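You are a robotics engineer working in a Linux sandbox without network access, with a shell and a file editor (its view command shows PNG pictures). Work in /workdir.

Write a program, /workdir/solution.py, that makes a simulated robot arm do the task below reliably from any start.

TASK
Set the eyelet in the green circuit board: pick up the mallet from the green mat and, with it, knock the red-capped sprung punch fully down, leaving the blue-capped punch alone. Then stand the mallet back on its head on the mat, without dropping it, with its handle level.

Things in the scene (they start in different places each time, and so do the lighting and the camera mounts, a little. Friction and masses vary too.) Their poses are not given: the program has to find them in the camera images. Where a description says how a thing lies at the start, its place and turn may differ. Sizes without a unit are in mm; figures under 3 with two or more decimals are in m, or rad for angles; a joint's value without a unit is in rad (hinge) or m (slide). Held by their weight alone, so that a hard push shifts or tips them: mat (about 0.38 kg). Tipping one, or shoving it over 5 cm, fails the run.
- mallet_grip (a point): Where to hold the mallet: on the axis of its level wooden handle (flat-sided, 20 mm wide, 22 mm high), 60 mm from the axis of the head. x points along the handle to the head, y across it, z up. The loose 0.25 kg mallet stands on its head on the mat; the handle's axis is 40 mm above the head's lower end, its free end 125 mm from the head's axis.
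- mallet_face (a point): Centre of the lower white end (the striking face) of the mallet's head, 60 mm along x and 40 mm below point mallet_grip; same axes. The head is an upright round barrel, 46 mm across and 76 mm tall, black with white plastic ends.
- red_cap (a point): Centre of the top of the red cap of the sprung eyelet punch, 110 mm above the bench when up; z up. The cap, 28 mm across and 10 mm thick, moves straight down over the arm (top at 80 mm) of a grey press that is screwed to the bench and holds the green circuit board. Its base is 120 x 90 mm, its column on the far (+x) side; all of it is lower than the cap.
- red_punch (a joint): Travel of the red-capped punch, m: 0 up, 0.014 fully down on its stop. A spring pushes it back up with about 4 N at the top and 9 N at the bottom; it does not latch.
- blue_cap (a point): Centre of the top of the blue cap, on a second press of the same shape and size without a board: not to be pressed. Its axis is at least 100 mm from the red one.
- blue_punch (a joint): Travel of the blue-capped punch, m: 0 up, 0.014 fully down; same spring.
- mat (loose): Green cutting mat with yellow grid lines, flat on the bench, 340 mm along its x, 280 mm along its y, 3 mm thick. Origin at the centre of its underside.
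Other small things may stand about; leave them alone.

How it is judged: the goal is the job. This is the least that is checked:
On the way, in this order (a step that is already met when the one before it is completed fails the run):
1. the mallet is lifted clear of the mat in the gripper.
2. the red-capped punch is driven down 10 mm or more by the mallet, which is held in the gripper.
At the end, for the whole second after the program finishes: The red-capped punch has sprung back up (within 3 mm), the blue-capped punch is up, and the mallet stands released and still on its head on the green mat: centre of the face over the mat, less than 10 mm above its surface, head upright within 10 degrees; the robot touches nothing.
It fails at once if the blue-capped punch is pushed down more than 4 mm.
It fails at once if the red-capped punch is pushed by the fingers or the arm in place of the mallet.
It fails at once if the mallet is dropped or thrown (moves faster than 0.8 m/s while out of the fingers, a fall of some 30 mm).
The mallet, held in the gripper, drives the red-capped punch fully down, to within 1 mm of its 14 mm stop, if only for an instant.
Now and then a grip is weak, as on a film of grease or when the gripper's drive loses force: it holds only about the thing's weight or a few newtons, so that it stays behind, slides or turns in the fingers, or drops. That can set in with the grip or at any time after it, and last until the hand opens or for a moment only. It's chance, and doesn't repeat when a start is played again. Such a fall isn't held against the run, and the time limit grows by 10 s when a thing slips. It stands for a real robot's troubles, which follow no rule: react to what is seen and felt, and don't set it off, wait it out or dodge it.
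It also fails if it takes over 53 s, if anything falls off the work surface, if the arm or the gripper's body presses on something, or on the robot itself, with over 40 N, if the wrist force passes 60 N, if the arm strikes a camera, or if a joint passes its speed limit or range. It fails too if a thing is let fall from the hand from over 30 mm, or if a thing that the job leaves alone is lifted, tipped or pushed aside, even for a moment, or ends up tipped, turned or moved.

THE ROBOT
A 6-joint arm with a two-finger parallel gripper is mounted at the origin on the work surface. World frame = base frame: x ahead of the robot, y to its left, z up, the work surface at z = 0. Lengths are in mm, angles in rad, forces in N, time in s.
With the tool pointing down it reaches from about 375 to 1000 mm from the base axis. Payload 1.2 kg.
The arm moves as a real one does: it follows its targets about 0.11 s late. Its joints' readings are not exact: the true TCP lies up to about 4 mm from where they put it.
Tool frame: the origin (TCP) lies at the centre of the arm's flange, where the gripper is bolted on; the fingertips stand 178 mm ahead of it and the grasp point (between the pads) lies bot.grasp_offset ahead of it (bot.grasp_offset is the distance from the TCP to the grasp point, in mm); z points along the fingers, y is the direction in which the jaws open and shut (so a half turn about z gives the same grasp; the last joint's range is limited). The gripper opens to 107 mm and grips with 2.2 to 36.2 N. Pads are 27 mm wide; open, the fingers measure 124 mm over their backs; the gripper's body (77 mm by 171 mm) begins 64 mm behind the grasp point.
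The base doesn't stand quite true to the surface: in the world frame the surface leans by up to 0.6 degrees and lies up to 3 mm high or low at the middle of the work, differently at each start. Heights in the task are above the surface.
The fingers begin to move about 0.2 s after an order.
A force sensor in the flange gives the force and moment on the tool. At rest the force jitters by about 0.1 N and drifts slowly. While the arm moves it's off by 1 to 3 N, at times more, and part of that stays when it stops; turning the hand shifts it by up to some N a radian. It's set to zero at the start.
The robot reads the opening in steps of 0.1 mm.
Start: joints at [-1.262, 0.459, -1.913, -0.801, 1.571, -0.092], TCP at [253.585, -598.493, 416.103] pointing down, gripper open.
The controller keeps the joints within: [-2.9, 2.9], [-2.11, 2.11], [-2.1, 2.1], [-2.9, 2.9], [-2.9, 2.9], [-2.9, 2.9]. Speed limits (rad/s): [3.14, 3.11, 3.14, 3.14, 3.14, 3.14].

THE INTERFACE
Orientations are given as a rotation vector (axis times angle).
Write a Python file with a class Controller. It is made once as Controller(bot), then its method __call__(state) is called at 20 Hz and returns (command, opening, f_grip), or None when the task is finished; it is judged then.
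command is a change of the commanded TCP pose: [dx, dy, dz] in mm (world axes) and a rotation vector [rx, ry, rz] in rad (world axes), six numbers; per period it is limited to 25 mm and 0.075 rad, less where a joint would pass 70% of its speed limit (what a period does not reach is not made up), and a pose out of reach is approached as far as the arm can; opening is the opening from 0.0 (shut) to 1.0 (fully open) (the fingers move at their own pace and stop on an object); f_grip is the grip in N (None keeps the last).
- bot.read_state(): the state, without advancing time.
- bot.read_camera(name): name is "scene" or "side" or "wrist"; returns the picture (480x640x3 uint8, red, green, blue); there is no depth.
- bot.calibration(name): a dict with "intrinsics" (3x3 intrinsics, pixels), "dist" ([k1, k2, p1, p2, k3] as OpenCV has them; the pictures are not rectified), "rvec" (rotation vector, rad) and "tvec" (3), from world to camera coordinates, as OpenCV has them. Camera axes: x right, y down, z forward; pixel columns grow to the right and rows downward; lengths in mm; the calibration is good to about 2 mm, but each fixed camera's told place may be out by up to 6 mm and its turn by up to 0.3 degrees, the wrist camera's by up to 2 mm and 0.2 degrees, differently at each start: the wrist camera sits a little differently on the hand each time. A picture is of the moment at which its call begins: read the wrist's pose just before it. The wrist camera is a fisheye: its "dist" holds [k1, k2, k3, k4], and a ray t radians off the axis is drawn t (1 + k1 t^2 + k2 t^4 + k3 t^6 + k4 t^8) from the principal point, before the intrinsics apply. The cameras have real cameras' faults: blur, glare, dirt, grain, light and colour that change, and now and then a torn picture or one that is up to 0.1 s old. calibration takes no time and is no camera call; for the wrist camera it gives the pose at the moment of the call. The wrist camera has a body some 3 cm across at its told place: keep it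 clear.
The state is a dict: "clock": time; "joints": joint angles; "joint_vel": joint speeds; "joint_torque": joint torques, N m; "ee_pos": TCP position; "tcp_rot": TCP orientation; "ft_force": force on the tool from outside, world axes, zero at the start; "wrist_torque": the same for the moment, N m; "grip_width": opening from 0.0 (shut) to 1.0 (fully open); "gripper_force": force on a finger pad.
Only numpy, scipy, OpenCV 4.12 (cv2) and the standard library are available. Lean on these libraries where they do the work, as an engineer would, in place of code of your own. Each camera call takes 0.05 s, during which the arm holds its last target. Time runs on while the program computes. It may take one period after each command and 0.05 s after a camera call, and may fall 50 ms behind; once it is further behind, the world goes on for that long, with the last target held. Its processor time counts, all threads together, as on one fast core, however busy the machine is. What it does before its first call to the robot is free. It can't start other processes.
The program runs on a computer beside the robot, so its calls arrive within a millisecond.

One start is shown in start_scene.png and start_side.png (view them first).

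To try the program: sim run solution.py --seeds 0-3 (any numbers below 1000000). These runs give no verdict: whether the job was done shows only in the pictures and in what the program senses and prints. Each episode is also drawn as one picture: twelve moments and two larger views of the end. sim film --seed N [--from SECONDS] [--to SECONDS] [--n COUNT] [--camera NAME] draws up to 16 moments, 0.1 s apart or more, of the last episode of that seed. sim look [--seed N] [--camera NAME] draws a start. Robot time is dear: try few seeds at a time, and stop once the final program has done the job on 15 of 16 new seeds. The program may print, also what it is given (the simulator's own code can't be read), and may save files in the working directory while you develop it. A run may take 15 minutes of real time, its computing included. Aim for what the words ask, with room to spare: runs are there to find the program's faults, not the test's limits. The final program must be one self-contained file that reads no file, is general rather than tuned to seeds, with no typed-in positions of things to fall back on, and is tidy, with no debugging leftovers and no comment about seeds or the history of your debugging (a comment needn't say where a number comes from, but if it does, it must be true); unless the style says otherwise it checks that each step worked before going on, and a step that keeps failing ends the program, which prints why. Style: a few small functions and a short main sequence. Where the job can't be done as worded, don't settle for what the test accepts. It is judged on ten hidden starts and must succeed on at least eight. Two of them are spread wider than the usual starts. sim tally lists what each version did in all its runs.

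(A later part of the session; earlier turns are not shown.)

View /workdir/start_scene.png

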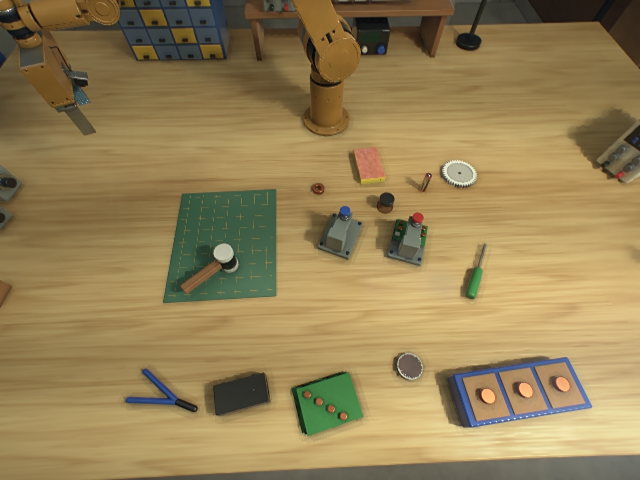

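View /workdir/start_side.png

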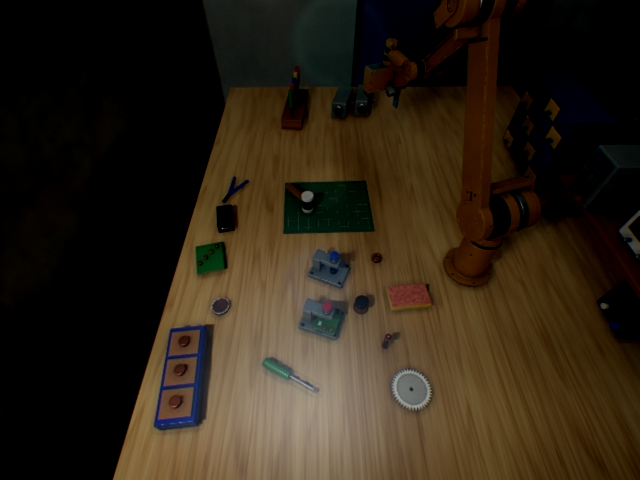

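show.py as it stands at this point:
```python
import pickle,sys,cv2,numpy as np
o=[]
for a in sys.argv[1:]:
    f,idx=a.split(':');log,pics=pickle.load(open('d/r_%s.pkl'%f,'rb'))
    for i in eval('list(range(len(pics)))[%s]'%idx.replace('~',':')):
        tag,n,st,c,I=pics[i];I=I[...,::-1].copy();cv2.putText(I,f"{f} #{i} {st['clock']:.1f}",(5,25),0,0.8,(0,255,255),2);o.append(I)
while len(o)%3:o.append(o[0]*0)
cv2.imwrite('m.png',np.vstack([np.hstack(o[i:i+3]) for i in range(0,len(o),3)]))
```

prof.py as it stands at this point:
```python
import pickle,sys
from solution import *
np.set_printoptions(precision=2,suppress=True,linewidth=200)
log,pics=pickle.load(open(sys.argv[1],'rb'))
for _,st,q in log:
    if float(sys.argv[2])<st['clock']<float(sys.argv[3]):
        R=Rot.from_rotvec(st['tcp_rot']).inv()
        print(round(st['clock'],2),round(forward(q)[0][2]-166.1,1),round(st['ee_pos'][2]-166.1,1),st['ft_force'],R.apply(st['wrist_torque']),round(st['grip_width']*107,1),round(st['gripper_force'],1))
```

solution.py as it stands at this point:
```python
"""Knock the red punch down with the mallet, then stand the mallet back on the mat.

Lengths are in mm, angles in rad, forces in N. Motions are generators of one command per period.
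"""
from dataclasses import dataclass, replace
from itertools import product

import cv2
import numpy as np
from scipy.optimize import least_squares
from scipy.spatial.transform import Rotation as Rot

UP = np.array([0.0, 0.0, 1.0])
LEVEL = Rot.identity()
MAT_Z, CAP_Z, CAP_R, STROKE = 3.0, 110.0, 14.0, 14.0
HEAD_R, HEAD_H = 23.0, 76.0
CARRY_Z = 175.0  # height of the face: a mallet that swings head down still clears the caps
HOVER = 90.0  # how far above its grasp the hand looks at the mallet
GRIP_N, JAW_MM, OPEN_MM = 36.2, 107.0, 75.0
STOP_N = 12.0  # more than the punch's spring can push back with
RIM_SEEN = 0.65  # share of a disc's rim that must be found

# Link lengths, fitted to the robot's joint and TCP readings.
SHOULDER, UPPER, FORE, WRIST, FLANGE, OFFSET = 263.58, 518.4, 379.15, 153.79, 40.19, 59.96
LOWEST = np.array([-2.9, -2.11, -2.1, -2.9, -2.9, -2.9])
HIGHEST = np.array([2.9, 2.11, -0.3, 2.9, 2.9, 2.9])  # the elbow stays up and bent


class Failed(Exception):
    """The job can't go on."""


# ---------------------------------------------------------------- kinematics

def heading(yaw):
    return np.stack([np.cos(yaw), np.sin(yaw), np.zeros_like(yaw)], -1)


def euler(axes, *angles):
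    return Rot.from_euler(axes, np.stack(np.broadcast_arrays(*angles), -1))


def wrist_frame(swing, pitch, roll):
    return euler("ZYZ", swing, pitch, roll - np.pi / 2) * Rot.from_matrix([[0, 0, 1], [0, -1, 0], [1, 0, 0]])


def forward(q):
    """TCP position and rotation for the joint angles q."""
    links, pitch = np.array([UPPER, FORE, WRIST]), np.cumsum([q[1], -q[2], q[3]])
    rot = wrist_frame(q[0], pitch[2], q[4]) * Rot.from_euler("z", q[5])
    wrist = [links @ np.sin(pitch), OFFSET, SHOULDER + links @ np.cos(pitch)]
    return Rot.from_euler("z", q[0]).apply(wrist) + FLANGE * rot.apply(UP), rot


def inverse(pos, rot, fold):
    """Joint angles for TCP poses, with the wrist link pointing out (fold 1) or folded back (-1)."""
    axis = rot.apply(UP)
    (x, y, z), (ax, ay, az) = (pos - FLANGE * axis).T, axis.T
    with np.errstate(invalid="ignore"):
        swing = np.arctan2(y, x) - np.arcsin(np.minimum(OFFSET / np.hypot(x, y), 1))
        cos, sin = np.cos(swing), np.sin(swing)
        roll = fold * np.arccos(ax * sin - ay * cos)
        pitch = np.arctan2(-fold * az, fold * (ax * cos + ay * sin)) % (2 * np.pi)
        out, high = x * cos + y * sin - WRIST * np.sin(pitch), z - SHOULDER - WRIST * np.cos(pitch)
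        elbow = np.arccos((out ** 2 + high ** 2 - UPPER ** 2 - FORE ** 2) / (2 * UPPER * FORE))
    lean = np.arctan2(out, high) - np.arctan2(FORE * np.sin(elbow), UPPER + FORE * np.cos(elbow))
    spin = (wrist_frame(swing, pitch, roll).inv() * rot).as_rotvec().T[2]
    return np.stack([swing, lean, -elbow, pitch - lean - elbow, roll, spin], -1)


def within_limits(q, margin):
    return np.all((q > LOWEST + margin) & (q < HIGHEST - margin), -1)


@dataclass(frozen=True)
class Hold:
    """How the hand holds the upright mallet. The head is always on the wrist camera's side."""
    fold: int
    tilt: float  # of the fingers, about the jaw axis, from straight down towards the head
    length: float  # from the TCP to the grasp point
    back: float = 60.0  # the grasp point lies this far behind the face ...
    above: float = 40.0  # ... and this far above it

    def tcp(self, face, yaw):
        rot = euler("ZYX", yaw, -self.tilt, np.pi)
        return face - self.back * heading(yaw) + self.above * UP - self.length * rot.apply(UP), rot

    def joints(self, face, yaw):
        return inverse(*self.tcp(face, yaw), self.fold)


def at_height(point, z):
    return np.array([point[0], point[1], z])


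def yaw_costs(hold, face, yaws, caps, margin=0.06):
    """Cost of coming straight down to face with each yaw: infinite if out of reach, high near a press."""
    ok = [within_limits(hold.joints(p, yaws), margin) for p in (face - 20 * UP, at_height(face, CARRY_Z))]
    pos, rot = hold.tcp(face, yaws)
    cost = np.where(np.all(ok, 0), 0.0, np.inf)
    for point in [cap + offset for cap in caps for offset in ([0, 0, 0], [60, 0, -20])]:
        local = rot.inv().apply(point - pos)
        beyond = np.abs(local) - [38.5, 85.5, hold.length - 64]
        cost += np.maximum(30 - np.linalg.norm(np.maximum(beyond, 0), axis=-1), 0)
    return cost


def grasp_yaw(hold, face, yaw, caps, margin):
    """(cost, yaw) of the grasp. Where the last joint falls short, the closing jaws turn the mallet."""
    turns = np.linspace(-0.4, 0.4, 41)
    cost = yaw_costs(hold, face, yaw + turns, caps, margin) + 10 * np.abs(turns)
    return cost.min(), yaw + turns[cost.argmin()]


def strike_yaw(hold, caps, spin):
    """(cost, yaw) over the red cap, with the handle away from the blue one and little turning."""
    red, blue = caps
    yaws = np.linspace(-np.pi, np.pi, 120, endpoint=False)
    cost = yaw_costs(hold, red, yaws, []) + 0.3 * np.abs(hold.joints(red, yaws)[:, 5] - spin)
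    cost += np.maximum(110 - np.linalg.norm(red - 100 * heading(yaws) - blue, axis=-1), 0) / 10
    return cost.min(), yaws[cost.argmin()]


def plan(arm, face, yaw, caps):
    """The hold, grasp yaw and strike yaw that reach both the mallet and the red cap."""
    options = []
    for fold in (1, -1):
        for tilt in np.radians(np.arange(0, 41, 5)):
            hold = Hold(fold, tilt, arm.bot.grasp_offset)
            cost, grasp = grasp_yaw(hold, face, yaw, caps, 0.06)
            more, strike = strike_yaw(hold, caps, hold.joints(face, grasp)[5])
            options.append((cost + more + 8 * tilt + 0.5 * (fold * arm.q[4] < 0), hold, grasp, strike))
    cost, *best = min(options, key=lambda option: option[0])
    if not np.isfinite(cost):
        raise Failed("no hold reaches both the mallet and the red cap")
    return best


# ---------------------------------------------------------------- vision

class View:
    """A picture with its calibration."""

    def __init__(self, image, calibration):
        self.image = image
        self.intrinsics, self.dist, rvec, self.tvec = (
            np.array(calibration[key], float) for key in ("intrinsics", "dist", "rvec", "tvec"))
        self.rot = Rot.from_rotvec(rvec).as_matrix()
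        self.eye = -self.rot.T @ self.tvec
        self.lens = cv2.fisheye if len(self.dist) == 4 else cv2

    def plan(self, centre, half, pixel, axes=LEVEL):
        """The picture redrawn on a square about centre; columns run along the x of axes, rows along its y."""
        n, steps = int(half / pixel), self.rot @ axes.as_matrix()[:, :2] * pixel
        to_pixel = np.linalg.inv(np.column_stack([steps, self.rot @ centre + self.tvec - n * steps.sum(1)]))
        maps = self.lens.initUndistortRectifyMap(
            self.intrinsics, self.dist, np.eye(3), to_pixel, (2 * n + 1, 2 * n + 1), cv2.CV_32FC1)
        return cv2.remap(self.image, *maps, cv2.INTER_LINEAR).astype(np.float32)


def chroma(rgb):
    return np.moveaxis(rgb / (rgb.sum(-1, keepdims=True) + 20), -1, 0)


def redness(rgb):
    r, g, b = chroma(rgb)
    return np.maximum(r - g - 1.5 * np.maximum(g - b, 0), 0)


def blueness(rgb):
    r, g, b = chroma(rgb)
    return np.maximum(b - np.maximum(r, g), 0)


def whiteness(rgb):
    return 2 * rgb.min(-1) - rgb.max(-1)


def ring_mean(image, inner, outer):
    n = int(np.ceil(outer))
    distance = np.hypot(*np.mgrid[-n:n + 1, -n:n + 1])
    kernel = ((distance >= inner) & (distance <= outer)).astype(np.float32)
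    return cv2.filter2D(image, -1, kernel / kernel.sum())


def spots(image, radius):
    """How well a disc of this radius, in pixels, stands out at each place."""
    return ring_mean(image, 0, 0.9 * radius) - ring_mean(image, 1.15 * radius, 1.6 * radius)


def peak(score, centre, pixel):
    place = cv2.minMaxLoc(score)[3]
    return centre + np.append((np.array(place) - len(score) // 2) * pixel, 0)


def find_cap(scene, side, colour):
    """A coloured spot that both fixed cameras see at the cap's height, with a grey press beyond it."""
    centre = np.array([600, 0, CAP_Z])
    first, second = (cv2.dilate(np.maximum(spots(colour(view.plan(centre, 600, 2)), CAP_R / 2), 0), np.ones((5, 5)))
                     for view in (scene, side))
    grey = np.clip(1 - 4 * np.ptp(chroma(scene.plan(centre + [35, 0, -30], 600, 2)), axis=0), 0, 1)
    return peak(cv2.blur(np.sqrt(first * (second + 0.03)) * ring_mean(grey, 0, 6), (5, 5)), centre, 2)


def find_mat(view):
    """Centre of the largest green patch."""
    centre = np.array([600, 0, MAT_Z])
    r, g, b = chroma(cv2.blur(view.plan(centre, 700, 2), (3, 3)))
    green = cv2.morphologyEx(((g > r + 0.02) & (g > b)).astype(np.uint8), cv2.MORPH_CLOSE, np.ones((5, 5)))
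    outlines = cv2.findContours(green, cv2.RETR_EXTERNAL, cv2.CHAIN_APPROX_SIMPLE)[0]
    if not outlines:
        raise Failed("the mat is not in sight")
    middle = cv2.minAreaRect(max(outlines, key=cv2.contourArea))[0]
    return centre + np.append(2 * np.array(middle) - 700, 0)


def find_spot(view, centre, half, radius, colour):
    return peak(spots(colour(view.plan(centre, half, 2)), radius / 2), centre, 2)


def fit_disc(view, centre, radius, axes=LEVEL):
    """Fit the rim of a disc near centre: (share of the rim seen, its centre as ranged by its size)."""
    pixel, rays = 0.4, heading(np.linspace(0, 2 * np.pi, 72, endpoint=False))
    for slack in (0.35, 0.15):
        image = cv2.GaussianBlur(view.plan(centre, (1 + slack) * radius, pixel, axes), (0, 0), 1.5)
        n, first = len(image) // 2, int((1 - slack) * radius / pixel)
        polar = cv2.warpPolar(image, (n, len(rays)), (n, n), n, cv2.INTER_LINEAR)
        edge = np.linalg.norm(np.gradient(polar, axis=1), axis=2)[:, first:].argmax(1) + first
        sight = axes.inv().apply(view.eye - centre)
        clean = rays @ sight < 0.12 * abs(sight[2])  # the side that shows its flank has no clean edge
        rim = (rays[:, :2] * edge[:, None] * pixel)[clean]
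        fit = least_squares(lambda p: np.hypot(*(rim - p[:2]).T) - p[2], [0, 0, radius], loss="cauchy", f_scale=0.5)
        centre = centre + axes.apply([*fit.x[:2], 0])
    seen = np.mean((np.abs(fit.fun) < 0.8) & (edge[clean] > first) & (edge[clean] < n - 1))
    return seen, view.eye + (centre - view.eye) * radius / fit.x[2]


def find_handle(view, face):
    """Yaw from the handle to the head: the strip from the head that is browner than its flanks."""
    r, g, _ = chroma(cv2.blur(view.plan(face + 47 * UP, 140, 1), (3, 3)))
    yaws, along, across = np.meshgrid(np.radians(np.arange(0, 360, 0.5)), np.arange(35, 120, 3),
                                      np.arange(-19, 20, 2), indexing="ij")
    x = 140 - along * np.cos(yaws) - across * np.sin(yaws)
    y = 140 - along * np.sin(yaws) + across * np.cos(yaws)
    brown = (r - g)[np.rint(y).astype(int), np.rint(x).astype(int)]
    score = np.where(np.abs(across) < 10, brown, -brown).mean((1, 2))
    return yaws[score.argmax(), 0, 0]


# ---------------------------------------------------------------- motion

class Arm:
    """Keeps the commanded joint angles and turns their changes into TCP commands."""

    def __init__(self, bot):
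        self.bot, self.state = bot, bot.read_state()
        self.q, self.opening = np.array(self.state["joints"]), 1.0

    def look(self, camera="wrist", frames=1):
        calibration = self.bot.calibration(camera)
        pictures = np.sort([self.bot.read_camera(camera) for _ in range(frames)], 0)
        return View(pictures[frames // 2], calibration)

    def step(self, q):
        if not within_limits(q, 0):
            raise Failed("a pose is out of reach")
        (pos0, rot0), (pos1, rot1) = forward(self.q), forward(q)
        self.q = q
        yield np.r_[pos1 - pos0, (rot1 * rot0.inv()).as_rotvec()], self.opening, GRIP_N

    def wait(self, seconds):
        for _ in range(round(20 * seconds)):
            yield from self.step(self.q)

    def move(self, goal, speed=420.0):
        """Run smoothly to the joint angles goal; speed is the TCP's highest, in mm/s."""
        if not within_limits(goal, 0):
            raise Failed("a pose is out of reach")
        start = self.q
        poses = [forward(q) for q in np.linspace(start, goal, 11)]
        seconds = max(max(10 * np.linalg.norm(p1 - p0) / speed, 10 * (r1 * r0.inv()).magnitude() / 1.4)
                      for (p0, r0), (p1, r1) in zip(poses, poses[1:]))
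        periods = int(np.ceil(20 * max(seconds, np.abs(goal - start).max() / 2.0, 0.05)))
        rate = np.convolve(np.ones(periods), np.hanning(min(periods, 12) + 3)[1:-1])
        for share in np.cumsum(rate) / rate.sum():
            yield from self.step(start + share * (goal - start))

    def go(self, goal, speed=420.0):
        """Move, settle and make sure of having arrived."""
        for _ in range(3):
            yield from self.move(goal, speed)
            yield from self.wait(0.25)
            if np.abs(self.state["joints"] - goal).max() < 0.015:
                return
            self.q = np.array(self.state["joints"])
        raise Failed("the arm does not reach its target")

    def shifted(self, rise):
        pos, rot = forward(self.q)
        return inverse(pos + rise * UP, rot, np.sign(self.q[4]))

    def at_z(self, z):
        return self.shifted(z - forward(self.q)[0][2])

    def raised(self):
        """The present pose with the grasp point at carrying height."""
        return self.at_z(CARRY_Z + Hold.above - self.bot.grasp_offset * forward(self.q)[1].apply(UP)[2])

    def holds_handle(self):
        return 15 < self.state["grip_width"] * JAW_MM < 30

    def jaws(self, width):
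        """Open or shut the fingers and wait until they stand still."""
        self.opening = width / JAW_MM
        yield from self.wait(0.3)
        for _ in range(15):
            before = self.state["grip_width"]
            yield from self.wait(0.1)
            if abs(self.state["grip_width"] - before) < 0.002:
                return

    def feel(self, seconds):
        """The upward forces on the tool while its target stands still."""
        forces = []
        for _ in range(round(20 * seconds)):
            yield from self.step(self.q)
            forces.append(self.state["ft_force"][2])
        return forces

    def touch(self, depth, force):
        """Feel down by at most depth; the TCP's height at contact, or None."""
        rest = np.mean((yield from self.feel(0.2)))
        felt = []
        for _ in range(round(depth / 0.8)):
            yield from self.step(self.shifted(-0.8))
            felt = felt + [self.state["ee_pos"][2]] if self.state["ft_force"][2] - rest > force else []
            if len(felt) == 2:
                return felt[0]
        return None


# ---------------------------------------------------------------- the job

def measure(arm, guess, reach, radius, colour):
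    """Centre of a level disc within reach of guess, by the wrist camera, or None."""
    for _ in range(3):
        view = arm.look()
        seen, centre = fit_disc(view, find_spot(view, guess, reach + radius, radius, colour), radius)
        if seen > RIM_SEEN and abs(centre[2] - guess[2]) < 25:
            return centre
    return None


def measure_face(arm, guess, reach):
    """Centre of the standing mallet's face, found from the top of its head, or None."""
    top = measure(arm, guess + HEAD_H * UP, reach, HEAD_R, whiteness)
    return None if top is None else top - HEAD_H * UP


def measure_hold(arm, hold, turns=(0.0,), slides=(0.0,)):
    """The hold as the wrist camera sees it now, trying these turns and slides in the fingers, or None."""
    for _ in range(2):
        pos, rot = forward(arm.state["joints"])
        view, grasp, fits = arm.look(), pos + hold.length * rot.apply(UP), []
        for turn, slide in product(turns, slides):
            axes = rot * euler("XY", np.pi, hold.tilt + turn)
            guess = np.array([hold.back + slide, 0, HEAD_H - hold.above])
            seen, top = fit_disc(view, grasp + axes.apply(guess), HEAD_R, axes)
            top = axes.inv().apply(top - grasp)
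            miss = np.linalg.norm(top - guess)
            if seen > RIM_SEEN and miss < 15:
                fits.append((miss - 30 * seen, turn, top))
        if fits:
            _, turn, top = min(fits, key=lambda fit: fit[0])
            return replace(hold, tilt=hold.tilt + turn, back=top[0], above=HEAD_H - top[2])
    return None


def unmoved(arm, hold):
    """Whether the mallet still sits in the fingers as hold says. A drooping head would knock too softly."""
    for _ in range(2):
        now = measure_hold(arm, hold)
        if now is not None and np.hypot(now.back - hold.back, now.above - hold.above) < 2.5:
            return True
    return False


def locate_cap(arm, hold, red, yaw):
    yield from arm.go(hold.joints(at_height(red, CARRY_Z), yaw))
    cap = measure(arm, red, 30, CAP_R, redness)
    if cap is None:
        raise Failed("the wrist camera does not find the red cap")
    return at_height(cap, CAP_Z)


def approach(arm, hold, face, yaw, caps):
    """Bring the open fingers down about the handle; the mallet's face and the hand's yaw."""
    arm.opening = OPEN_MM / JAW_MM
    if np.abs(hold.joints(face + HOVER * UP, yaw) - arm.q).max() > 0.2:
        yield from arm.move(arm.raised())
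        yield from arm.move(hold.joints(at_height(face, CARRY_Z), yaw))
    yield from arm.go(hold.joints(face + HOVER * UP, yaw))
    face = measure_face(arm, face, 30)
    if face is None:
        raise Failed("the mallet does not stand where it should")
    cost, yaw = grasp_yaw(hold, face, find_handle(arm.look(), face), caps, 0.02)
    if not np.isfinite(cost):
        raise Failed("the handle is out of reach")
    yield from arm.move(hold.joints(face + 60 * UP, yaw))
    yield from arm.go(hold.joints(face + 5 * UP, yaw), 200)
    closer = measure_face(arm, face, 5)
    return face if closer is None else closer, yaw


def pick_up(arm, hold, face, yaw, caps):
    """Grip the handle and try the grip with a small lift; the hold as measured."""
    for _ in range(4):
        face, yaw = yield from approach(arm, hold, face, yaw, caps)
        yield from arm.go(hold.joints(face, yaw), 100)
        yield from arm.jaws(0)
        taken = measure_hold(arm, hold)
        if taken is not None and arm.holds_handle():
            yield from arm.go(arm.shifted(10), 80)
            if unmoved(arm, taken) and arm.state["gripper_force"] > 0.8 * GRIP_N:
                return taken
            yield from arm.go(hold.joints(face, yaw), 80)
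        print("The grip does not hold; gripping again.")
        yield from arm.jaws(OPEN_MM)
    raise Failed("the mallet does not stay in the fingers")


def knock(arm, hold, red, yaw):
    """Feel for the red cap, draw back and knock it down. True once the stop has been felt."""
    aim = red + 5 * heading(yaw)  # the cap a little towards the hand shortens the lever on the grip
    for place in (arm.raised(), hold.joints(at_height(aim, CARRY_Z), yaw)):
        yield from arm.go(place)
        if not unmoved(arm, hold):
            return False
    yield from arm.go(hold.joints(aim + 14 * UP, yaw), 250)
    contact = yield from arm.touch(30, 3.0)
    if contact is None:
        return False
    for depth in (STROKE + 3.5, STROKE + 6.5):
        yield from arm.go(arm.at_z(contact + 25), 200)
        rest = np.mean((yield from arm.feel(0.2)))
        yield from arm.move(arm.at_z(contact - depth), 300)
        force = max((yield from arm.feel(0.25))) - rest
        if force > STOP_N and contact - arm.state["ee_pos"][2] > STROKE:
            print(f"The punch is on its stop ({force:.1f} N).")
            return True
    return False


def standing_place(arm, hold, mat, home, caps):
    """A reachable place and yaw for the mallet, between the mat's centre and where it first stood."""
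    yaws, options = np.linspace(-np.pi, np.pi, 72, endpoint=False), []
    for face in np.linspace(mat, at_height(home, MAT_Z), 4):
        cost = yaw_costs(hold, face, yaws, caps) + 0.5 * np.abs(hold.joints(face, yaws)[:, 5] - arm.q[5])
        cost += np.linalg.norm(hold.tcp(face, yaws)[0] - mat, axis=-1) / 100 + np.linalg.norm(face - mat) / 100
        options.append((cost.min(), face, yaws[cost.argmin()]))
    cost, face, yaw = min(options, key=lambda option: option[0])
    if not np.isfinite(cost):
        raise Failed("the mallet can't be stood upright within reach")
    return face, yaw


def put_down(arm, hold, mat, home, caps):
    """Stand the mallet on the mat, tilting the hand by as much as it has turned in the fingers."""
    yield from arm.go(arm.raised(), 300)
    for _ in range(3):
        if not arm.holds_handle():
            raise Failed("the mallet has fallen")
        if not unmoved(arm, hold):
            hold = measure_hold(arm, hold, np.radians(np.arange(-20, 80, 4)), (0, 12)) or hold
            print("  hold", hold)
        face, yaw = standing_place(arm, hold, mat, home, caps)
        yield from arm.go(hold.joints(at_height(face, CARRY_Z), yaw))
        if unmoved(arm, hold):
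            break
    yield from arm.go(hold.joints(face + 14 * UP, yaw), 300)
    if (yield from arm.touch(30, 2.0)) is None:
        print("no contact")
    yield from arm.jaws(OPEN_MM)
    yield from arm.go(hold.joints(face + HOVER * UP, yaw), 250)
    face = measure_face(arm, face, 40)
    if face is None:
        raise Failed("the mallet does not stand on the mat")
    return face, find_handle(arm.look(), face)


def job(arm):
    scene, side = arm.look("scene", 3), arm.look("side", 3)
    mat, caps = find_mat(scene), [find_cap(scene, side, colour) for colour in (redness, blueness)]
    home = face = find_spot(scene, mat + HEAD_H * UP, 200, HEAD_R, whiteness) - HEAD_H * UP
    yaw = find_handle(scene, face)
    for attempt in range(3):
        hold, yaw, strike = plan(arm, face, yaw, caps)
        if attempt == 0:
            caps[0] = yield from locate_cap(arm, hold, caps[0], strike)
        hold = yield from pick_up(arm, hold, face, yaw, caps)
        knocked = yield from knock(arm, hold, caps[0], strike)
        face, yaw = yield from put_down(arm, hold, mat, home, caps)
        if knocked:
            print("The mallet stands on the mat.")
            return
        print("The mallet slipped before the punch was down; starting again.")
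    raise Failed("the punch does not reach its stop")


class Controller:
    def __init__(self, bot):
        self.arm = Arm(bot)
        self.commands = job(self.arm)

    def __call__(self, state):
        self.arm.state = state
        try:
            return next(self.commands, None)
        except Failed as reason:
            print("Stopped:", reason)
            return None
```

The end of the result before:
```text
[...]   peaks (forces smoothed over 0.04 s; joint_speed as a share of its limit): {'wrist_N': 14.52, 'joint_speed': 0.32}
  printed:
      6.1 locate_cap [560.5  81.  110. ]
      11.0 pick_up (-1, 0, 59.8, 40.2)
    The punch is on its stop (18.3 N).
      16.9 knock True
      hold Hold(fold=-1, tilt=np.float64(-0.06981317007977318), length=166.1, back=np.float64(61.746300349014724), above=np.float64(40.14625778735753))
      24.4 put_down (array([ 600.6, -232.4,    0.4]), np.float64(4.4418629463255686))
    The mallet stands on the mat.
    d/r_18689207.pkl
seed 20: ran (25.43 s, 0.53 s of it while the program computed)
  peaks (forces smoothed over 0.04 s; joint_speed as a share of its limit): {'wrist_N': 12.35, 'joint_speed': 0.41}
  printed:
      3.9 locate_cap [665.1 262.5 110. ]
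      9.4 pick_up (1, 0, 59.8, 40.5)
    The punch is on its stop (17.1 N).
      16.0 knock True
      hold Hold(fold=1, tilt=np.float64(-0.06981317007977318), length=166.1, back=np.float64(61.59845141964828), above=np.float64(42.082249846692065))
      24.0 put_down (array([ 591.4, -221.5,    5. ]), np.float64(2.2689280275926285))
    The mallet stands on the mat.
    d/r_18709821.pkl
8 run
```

```bash
cd /workdir; ls pics | tail -12; python3 show.py 18601820:2~ ; cp pics/film_*_16.png f.png;python3 prof.py d/r_18601820.pkl 8 10.6
```

View /workdir/f.png

```text
look_10.png
look_11.png
look_12.png
look_13.png
look_2.png
look_3.png
look_4.png
look_5.png
look_6.png
look_7.png
look_8.png
look_9.png
8.03 10.4 10.4 [0.71 4.81 2.12] [-0.03 -0.15 -0.13] 75.0 0.0
8.13 8.3 10.8 [0.57 5.02 1.38] [ 0.01 -0.16 -0.11] 75.0 0.0
8.18 6.2 10.9 [0.37 4.81 2.19] [ 0.03 -0.12 -0.12] 75.0 0.0
8.23 6.2 10.2 [0.78 4.73 2.73] [-0.02 -0.14 -0.13] 75.0 0.0
8.28 6.2 8.7 [0.37 5.28 2.44] [ 0.02 -0.12 -0.14] 75.0 0.0
8.33 6.2 7.4 [-0.59  5.28  2.65] [ 0.01 -0.12 -0.13] 75.0 0.0
8.38 6.2 6.7 [0.33 4.49 1.96] [ 0.04 -0.17 -0.09] 75.0 0.0
8.43 6.2 6.5 [-0.16  5.02  1.6 ] [ 0.05 -0.16 -0.11] 75.0 0.0
8.48 6.2 6.5 [-0.22  4.81  1.79] [ 0.06 -0.17 -0.09] 75.0 0.0
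8.53 6.2 6.5 [-0.08  4.58  1.58] [ 0.05 -0.14 -0.08] 75.0 0.0
8.58 6.2 6.5 [-0.35  5.04  1.44] [ 0.04 -0.16 -0.12] 75.0 0.0
8.63 6.2 6.5 [-0.41  5.13  1.8 ] [ 0.05 -0.15 -0.09] 75.0 0.0
8.68 6.2 6.5 [-0.74  5.03  1.85] [ 0.06 -0.15 -0.1 ] 70.4 0.0
8.73 6.2 6.5 [-0.27  4.98  1.87] [ 0.04 -0.15 -0.1 ] 62.0 0.0
8.78 6.2 6.5 [-0.06  4.87  2.  ] [ 0.04 -0.14 -0.11] 52.2 0.0
8.83 6.2 6.5 [-0.13  5.    1.91] [ 0.02 -0.15 -0.11] 41.9 0.0
8.88 6.2 6.4 [0.24 5.28 2.12] [ 0.01 -0.12 -0.12] 31.5 0.0
8.93 6.2 6.4 [0.18 4.85 2.04] [ 0.04 -0.15 -0.1 ] 21.0 0.0
8.98 6.2 6.4 [0.18 4.58 2.26] [ 0.04 -0.14 -0.13] 19.9 36.1
9.03 6.2 6.4 [-0.05  4.77  2.35] [ 0.03 -0.12 -0.13] 19.9 36.1
9.08 6.2 6.4 [0.03 4.97 2.34] [ 0.04 -0.14 -0.13] 19.9 36.1
9.13 6.2 6.4 [-0.21  4.91  2.18] [ 0.04 -0.13 -0.14] 19.9 36.1
9.23 6.6 6.4 [-0.21  4.81  2.37] [ 0.06 -0.14 -0.12] 19.9 36.1
9.28 8.3 6.4 [0.07 4.76 2.46] [ 0.02 -0.12 -0.11] 19.9 36.1
9.33 11.2 6.4 [-1.19  4.12  0.3 ] [ 0.09 -0.42 -0.09] 19.8 36.2
9.38 14.0 7.2 [ 0.04  5.32 -0.79] [-0.03 -0.37 -0.11] 19.9 36.2
9.43 15.7 9.2 [-0.24  5.75 -0.05] [ 0.06 -0.35 -0.11] 19.9 36.2
9.48 16.2 12.0 [-0.07  4.1  -0.81] [ 0.06 -0.67 -0.11] 19.9 36.2
9.53 16.2 14.4 [ 0.14  4.9  -0.61] [ 0.04 -0.6  -0.11] 19.9 36.2
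9.58 16.2 15.8 [ 0.15  4.92 -0.21] [ 0.02 -0.59 -0.1 ] 19.9 36.2
9.63 16.2 16.3 [-0.14  4.76 -0.66] [ 0.04 -0.6  -0.11] 19.9 36.2
9.68 16.2 16.3 [-0.3   4.85 -0.87] [ 0.06 -0.61 -0.12] 19.9 36.2
9.73 16.2 16.3 [-0.47  4.89 -0.93] [ 0.04 -0.62 -0.1 ] 19.9 36.2
9.88 15.7 16.4 [-0.14  4.75 -0.25] [ 0.03 -0.61 -0.11] 19.9 36.2
9.93 14.0 16.4 [-0.02  4.77 -0.04] [ 0.01 -0.6  -0.12] 19.9 36.2
9.98 11.2 16.0 [ 0.39  5.06 -0.27] [ 0.03 -0.58 -0.11] 19.9 36.2
10.03 8.3 14.6 [ 0.57  5.32 -0.43] [ 0.02 -0.56 -0.14] 19.9 36.2
10.08 6.6 12.2 [ 0.78  5.04 -0.9 ] [-0.02 -0.57 -0.11] 19.9 36.2
10.13 6.2 9.9 [0.07 3.84 9.11] [ 0.28  1.12 -0.16] 19.9 36.2
10.18 6.2 8.6 [-0.42  2.23  9.09] [ 0.3   1.01 -0.13] 19.9 36.2
10.23 6.2 7.9 [-0.84  2.23  8.99] [ 0.31  1.04 -0.12] 19.9 36.2
10.28 6.2 7.8 [-0.93  2.88  9.38] [ 0.39  1.09 -0.1 ] 19.9 36.2
10.33 6.2 7.8 [-0.99  2.83  9.39] [ 0.41  1.12 -0.13] 19.9 36.2
10.38 6.2 7.8 [-1.19  2.88  9.32] [ 0.42  1.13 -0.11] 19.9 36.2
10.43 6.2 7.8 [-0.93  3.1   9.31] [ 0.45  1.15 -0.14] 19.9 36.2
10.48 6.2 7.8 [-1.04  3.01  9.35] [ 0.42  1.15 -0.13] 19.9 36.2
10.53 6.2 7.8 [-1.14  3.27  9.26] [ 0.43  1.14 -0.14] 19.9 36.2
10.58 6.2 7.8 [-1.    3.02  9.13] [ 0.43  1.14 -0.13] 19.9 36.2
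```

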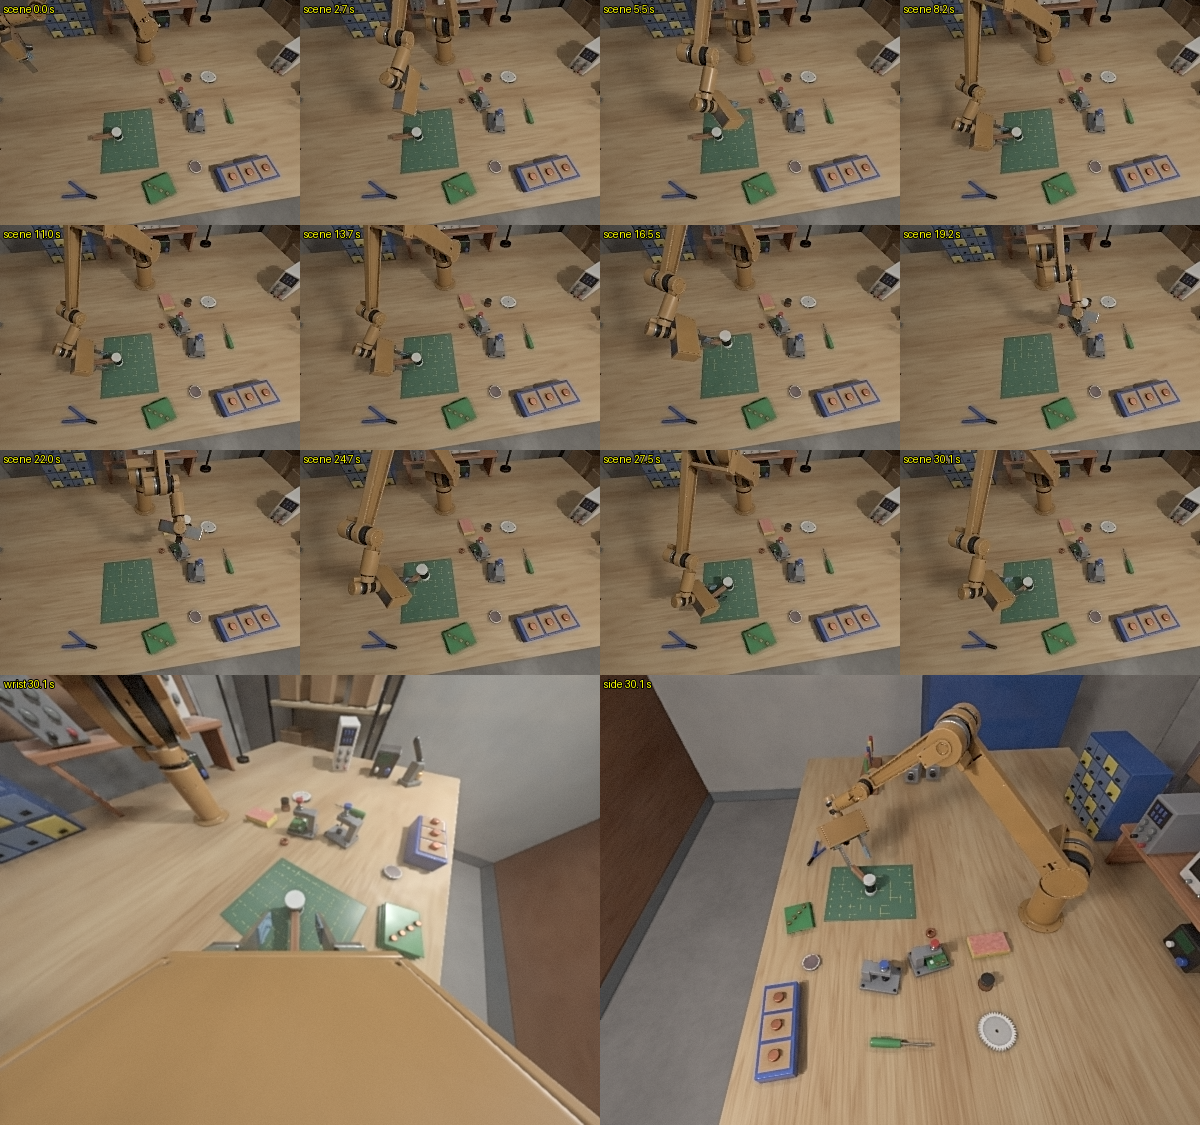

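```bash
cd /workdir; cat > inj.sh <<'E'
#!/bin/bash
# usage: inj.sh seed force delay duration
f=inj_$1.py
cat solution.py hooks.py > $f
cat >> $f <<P
_T=[None];_pu=pick_up
def pick_up(arm,*a):
    r=yield from _pu(arm,*a)
    if _T[0] is None:_T[0]=arm.state['clock']+$3
    return r
_c2=Controller.__call__
def _c3(self,state):
    c=_c2(self,state)
    if c is not None and _T[0] is not None and _T[0]<state['clock']<_T[0]+$4:
        if c[1]>0.1:_T[0]=-1e9
        else:c=(c[0],c[1],$2)
    return c
Controller.__call__=_c3
P
sim run $f --seeds $1-$1; rm $f
E
chmod +x inj.sh; ./inj.sh 13 4 2 0.3; ./inj.sh 14 4 2 99; ./inj.sh 17 14 2 99
```

```text
seed 13: stopped at 20.02 s: the force at the wrist passed 60 N (20.02 s, 2.17 s of it while the program computed)
  peaks (forces smoothed over 0.04 s; joint_speed as a share of its limit): {'wrist_N': 60.08, 'joint_speed': 0.54}
  printed:
      5.1 locate_cap [712.2  44.3 110. ]
      10.1 pick_up (-1, 0, 60.3, 39.8)
      12.9 knock False
      hold Hold(fold=-1, tilt=np.float64(0.0), length=166.1, back=np.float64(60.26124194270404), above=np.float64(39.7810642036271))
      hold Hold(fold=-1, tilt=np.float64(0.0), length=166.1, back=np.float64(60.26124194270404), above=np.float64(39.7810642036271))
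      hold Hold(fold=-1, tilt=np.float64(0.0), length=166.1, back=np.float64(60.26124194270404), above=np.float64(39.7810642036271))
seed 13 drawn, picture: /workdir/pics/film_36_13.png
1 run
seed 14: stopped at 20.33 s: the arm or the gripper's body pressed on something with over 40 N (gripper body/arm wrist3 on mallet_c1) (20.33 s, 2.87 s of it while the program computed)
  peaks (forces smoothed over 0.04 s; joint_speed as a share of its limit): {'wrist_N': 46.27, 'joint_speed': 0.38}
  printed:
      4.8 locate_cap [654.2  97.5 110. ]
      9.8 pick_up (-1, 0, 60.0, 40.0)
      12.5 knock False
      hold Hold(fold=-1, tilt=np.float64(0.0), length=166.1, back=np.float64(60.02825574135501), above=np.float64(39.99692431547968))
      hold Hold(fold=-1, tilt=np.float64(0.0), length=166.1, back=np.float64(60.02825574135501), above=np.float64(39.99692431547968))
      hold Hold(fold=-1, tilt=np.float64(0.0), length=166.1, back=np.float64(60.02825574135501), above=np.float64(39.99692431547968))
seed 14 drawn, picture: /workdir/pics/film_37_14.png
1 run
seed 17: ran (42.57 s, 1.02 s of it while the program computed)
  peaks (forces smoothed over 0.04 s; joint_speed as a share of its limit): {'wrist_N': 16.48, 'joint_speed': 0.48}
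  printed:
      5.1 locate_cap [599.6  29.7 110. ]
      9.7 pick_up (-1, 0, 60.5, 39.6)
      16.8 knock False
      hold Hold(fold=-1, tilt=np.float64(-0.13962634015954636), length=166.1, back=np.float64(60.157369097117055), above=np.float64(40.5381484975122))
      24.1 put_down (array([ 486.2, -227.3,    2.2]), np.float64(6.1086523819801535))
    The mallet slipped before the punch was down; starting again.
      27.6 pick_up (-1, 0, 59.9, 40.4)
    The punch is on its stop (20.2 N).
      33.4 knock True
      hold Hold(fold=-1, tilt=np.float64(-0.06981317007977318), length=166.1, back=np.float64(61.4403123845548), above=np.float64(40.559340488158554))
      41.2 put_down (array([ 484.7, -226.9,    2. ]), np.float64(6.0999257357201815))
    The mallet stands on the mat.
    d/r_19230626.pkl
seed 17 drawn, picture: /workdir/pics/film_38_17.png
1 run
```

```bash
cd /workdir; sim film --seed 13 --from 11.8 --to 20 --n 12 --camera wrist; sim film --seed 14 --from 11.6 --to 20 --n 12 --camera wrist;  sim film --seed 14 --from 11.6 --to 20 --n 12 --camera side
```

```text
picture: /workdir/pics/part_0_13.png
picture: /workdir/pics/part_1_14.png
picture: /workdir/pics/part_2_14.png
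```

View /workdir/pics/part_0_13.png

View /workdir/pics/part_1_14.png

View /workdir/pics/part_2_14.png

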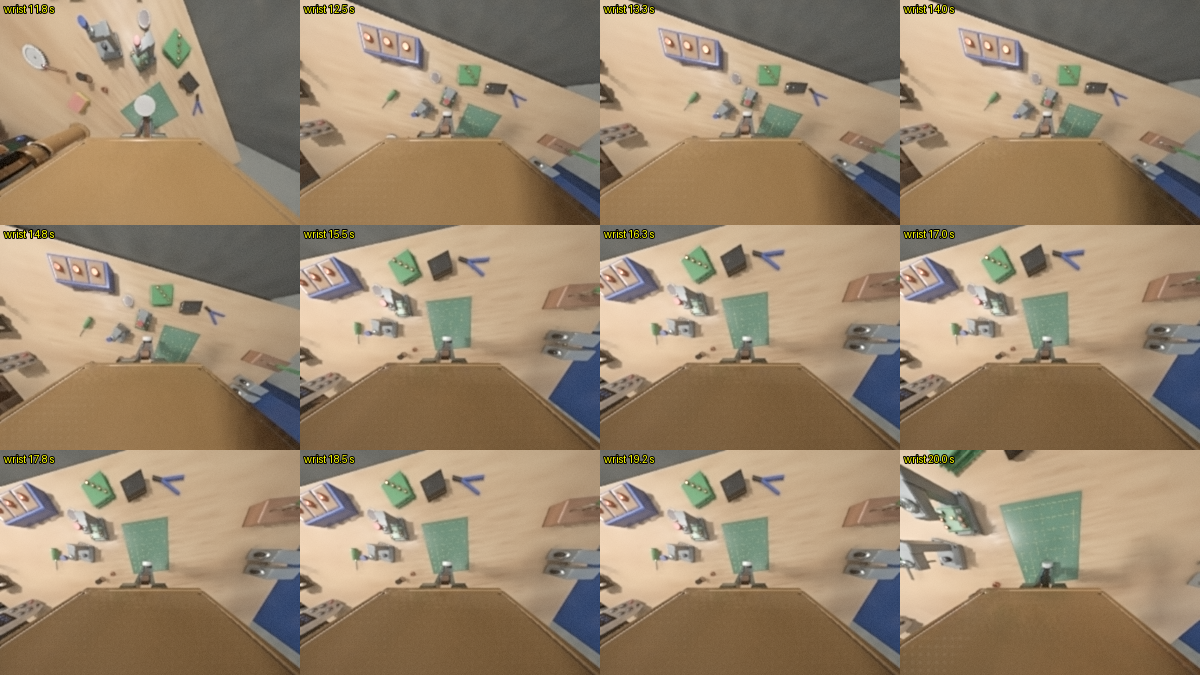

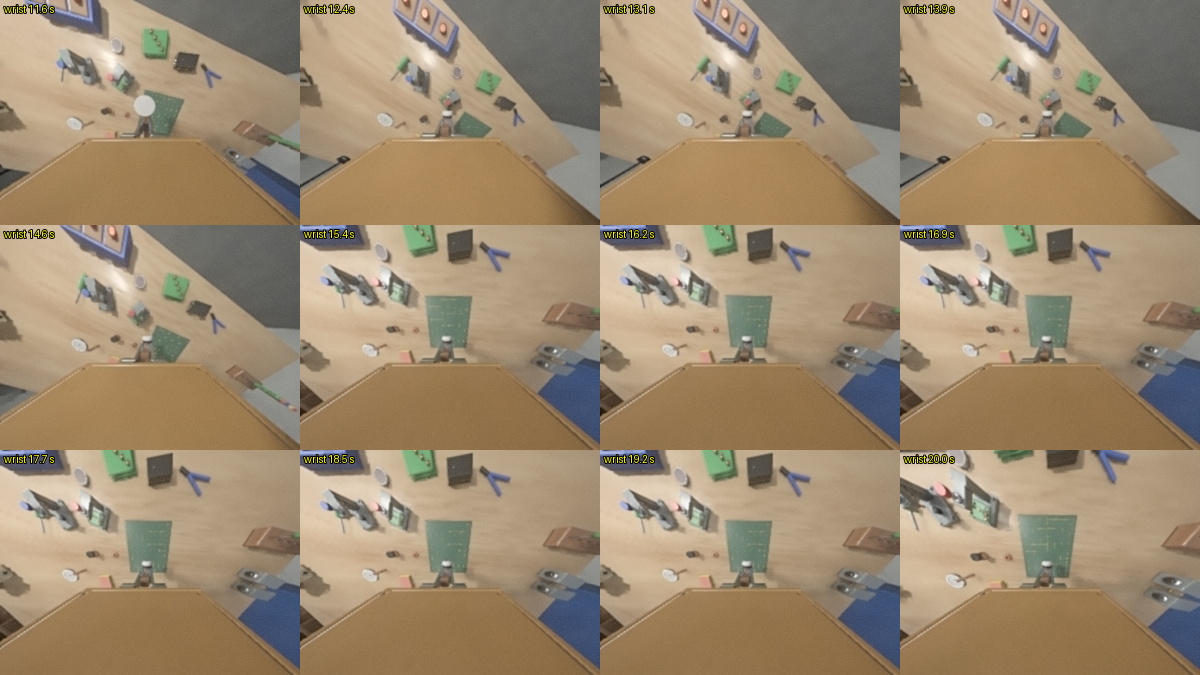

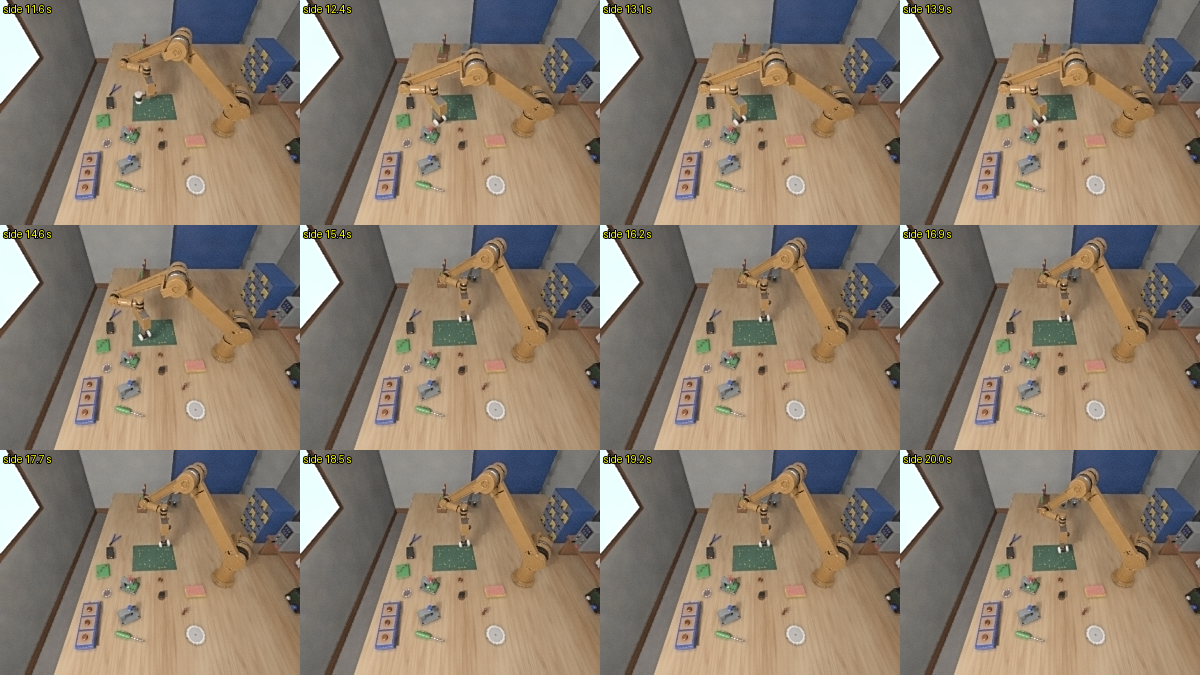

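```bash
cd /workdir; python3 - <<'E'
s=open('solution.py').read()
a=s.index('def knock(');b=s.index('def job(')
s=s[:a]+'''def knock(arm, hold, red, yaw):
    """Feel for the red cap, draw back and knock it down. True once the stop has been felt."""
    aim = red + 5 * heading(yaw)  # the cap a little towards the hand shortens the lever on the grip
    for place in (arm.raised(), hold.joints(at_height(aim, CARRY_Z), yaw)):
        yield from arm.go(place)
        if not unmoved(arm, hold):
            return False
    for depth in (STROKE + 3.5, STROKE + 5.5):
        yield from arm.go(hold.joints(aim + 14 * UP, yaw), 250)
        contact = (yield from arm.touch(30, 3.0)) if unmoved(arm, hold) else None
        if contact is None:
            return False
        yield from arm.go(arm.at_z(contact + 25), 200)
        if not unmoved(arm, hold):
            return False
        rest = np.mean((yield from arm.feel(0.15)))
        yield from arm.move(arm.at_z(contact - depth), 300)
        force = max((yield from arm.feel(0.25))) - rest
        if force > STOP_N and contact - arm.state["ee_pos"][2] > STROKE:
            print(f"The punch has hit its stop ({force:.1f} N).")
            return True
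    return False


def standing_place(arm, hold, bench, run_up=0.0):
    """A reachable place and yaw for the mallet, between the mat's centre and where it first stood."""
    yaws, options = np.linspace(-np.pi, np.pi, 72, endpoint=False), []
    for face in np.linspace(bench.mat, bench.home, 4):
        cost = sum(yaw_costs(hold, face + ahead * heading(yaws), yaws, bench.caps) for ahead in {0.0, run_up})
        cost += 0.5 * np.abs(hold.joints(face, yaws)[:, 5] - arm.q[5])
        cost += (np.linalg.norm(hold.tcp(face, yaws)[0] - bench.mat, axis=-1) + np.linalg.norm(face - bench.mat)) / 100
        options.append((cost.min(), face, yaws[cost.argmin()]))
    cost, face, yaw = min(options, key=lambda option: option[0])
    if not np.isfinite(cost):
        raise Failed("the mallet can't be stood upright within reach")
    return face, yaw


def draw_upright(arm, hold, bench):
    """Right a mallet that hangs head down: set the rim of its face on the mat and draw the handle back."""
    print("The mallet hangs in the fingers; righting it on the mat.")
    hold = Hold(hold.fold, min(hold.tilt + np.radians(45), np.radians(60)), hold.length)
    face, yaw = standing_place(arm, hold, bench, run_up=125.0)
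    start = face + 125 * heading(yaw)
    yield from arm.move(hold.joints(at_height(start, CARRY_Z), yaw), 300)
    yield from arm.go(hold.joints(start + 110 * UP, yaw), 200)
    contact = yield from arm.touch(98, 3.0, speed=30.0)
    height = 12 if contact is None else contact - hold.tcp(face, yaw)[0][2]
    for point in (start + height * UP, start + height * UP - 35 * heading(yaw), face + 12 * UP):
        yield from arm.move(hold.joints(point, yaw), 100)
    return hold, face, yaw


def lower(arm, hold, bench):
    """Bring the mallet down on the mat, tilting the hand by as much as it has turned in the fingers."""
    yield from arm.go(arm.raised(), 300)
    hold = measure_hold(arm, hold, np.radians([-6, -3, 0])) or hold
    for _ in range(3):
        face, yaw = standing_place(arm, hold, bench)
        yield from arm.go(hold.joints(at_height(face, CARRY_Z), yaw))
        if not arm.holds_handle():
            print("The mallet has fallen.")
            return hold, face, yaw
        if unmoved(arm, hold):
            yield from arm.go(hold.joints(face + 14 * UP, yaw), 300)
            if (yield from arm.touch(30, 2.0)) is None and arm.holds_handle() and unmoved(arm, hold):
                raise Failed("the mat is not felt")
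            return hold, face, yaw
        turned = measure_hold(arm, hold, np.radians(np.arange(-24, 50, 4)), (0, 12))
        if turned is None:
            break
        hold = turned
    return (yield from draw_upright(arm, hold, bench))


def put_down(arm, hold, bench):
    """Lower the mallet, let go and see that it stands; its face and yaw."""
    hold, face, yaw = yield from lower(arm, hold, bench)
    yield from arm.jaws(OPEN_MM)
    yield from arm.go(hold.joints(face + HOVER * UP, yaw), 250)
    for reach in (30, 140):
        found = measure_face(arm, face, reach)
        if found is not None and abs(found[2] - MAT_Z) < 15:
            return found, find_handle(arm.look(), found)
    raise Failed("the mallet does not stand on the mat")


'''+'''def job(arm):
    bench = survey(arm)
    face, yaw = bench.home, bench.home_yaw
    for attempt in range(3):
        hold, yaw, strike = plan(arm, face, yaw, bench.caps)
        if attempt == 0:
            red = yield from locate_cap(arm, hold, bench.caps[0], strike)
        hold = yield from pick_up(arm, hold, face, yaw, bench.caps)
        knocked = yield from knock(arm, hold, red, strike)
        face, yaw = yield from put_down(arm, hold, bench)
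        if knocked:
            print("The mallet stands on the mat.")
            return
        print("The mallet slipped before the punch was down.")
    raise Failed("the punch does not reach its stop")


'''+s[s.index('class Controller'):]
s=s.replace('def locate_cap(','''def survey(arm):
    scene, side = arm.look("scene", 3), arm.look("side", 3)
    mat = find_mat(scene)
    home = find_spot(scene, mat + HEAD_H * UP, 200, HEAD_R, whiteness) - HEAD_H * UP
    return Bench(mat, home, find_handle(scene, home), [find_cap(scene, side, colour) for colour in (redness, blueness)])


def locate_cap(''')
s=s.replace('def measure(arm','''@dataclass(frozen=True)
class Bench:
    """Rough places, as the fixed cameras see them at the start."""
    mat: np.ndarray
    home: np.ndarray  # the mallet's face
    home_yaw: float
    caps: list  # red, blue


def measure(arm''')
s=s.replace('return np.array([point[0], point[1], z])','return point * [1, 1, 0] + z * UP')
s=s.replace('def touch(self, depth, force):','def touch(self, depth, force, speed=16.0):').replace('range(round(depth / 0.8))','range(round(20 * depth / speed))').replace('self.shifted(-0.8)','self.shifted(-speed / 20)')
s=s.replace('def measure_hold(arm, hold, turns=(0.0,), slides=(0.0,)):','def measure_hold(arm, hold, turns=(0.0,), slides=(0.0,), enough=RIM_SEEN):').replace('seen > RIM_SEEN and miss','seen > enough and miss').replace('now = measure_hold(arm, hold)','now = measure_hold(arm, hold, enough=0.4)')
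s=s.replace('np.arange(0, 41, 5)','np.arange(0, 51, 5)')
open('solution.py','w').write(s)
E
./inj.sh 13 4 2 0.3; ./inj.sh 14 4 2 99; ./inj.sh 19 2.5 7 99
```

```text
seed 13: ran (44.13 s, 0.92 s of it while the program computed)
  peaks (forces smoothed over 0.04 s; joint_speed as a share of its limit): {'wrist_N': 59.33, 'joint_speed': 0.54}
  printed:
      5.0 locate_cap [712.2  44.3 110. ]
      10.0 pick_up (-1, 0, 60.3, 39.7)
      12.8 knock False
    The mallet hangs in the fingers; righting it on the mat.
      24.3 put_down (array([ 571.8, -234.8,   -0.2]), np.float64(6.187192198319898))
    The mallet slipped before the punch was down.
      29.6 pick_up (-1, 0, 60.2, 39.4)
    The punch has hit its stop (18.6 N).
      35.7 knock True
      42.7 put_down (array([ 555.9, -233.8,    2.5]), np.float64(6.1086523819801535))
    The mallet stands on the mat.
    d/r_19581248.pkl
seed 13 drawn, picture: /workdir/pics/film_39_13.png
1 run
seed 14: ran (44.73 s, 0.48 s of it while the program computed)
  peaks (forces smoothed over 0.04 s; joint_speed as a share of its limit): {'wrist_N': 13.89, 'joint_speed': 0.38}
  printed:
      4.5 locate_cap [654.1  97.5 110. ]
      9.4 pick_up (-1, 0, 59.9, 40.2)
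      13.1 knock False
    The mallet hangs in the fingers; righting it on the mat.
      24.8 put_down (array([ 504.8, -194. ,    0.6]), np.float64(0.09599310885968812))
    The mallet slipped before the punch was down.
      30.1 pick_up (-1, 0, 60.0, 40.1)
    The punch has hit its stop (17.1 N).
      36.3 knock True
      43.3 put_down (array([ 506.1, -195. ,    2.9]), np.float64(0.08726646259971647))
    The mallet stands on the mat.
    d/r_19796626.pkl
seed 14 drawn, picture: /workdir/pics/film_40_14.png
1 run
seed 19: ran (29.93 s, 0.78 s of it while the program computed)
  peaks (forces smoothed over 0.04 s; joint_speed as a share of its limit): {'wrist_N': 14.51, 'joint_speed': 0.39}
  printed:
      6.0 locate_cap [560.5  81.  110. ]
      10.9 pick_up (-1, 0, 59.9, 40.0)
    The punch has hit its stop (17.8 N).
      16.9 knock True
    The mallet hangs in the fingers; righting it on the mat.
    Stopped: the mallet does not stand on the mat
    d/r_19954758.pkl
seed 19 drawn, picture: /workdir/pics/film_41_19.png
1 run
```

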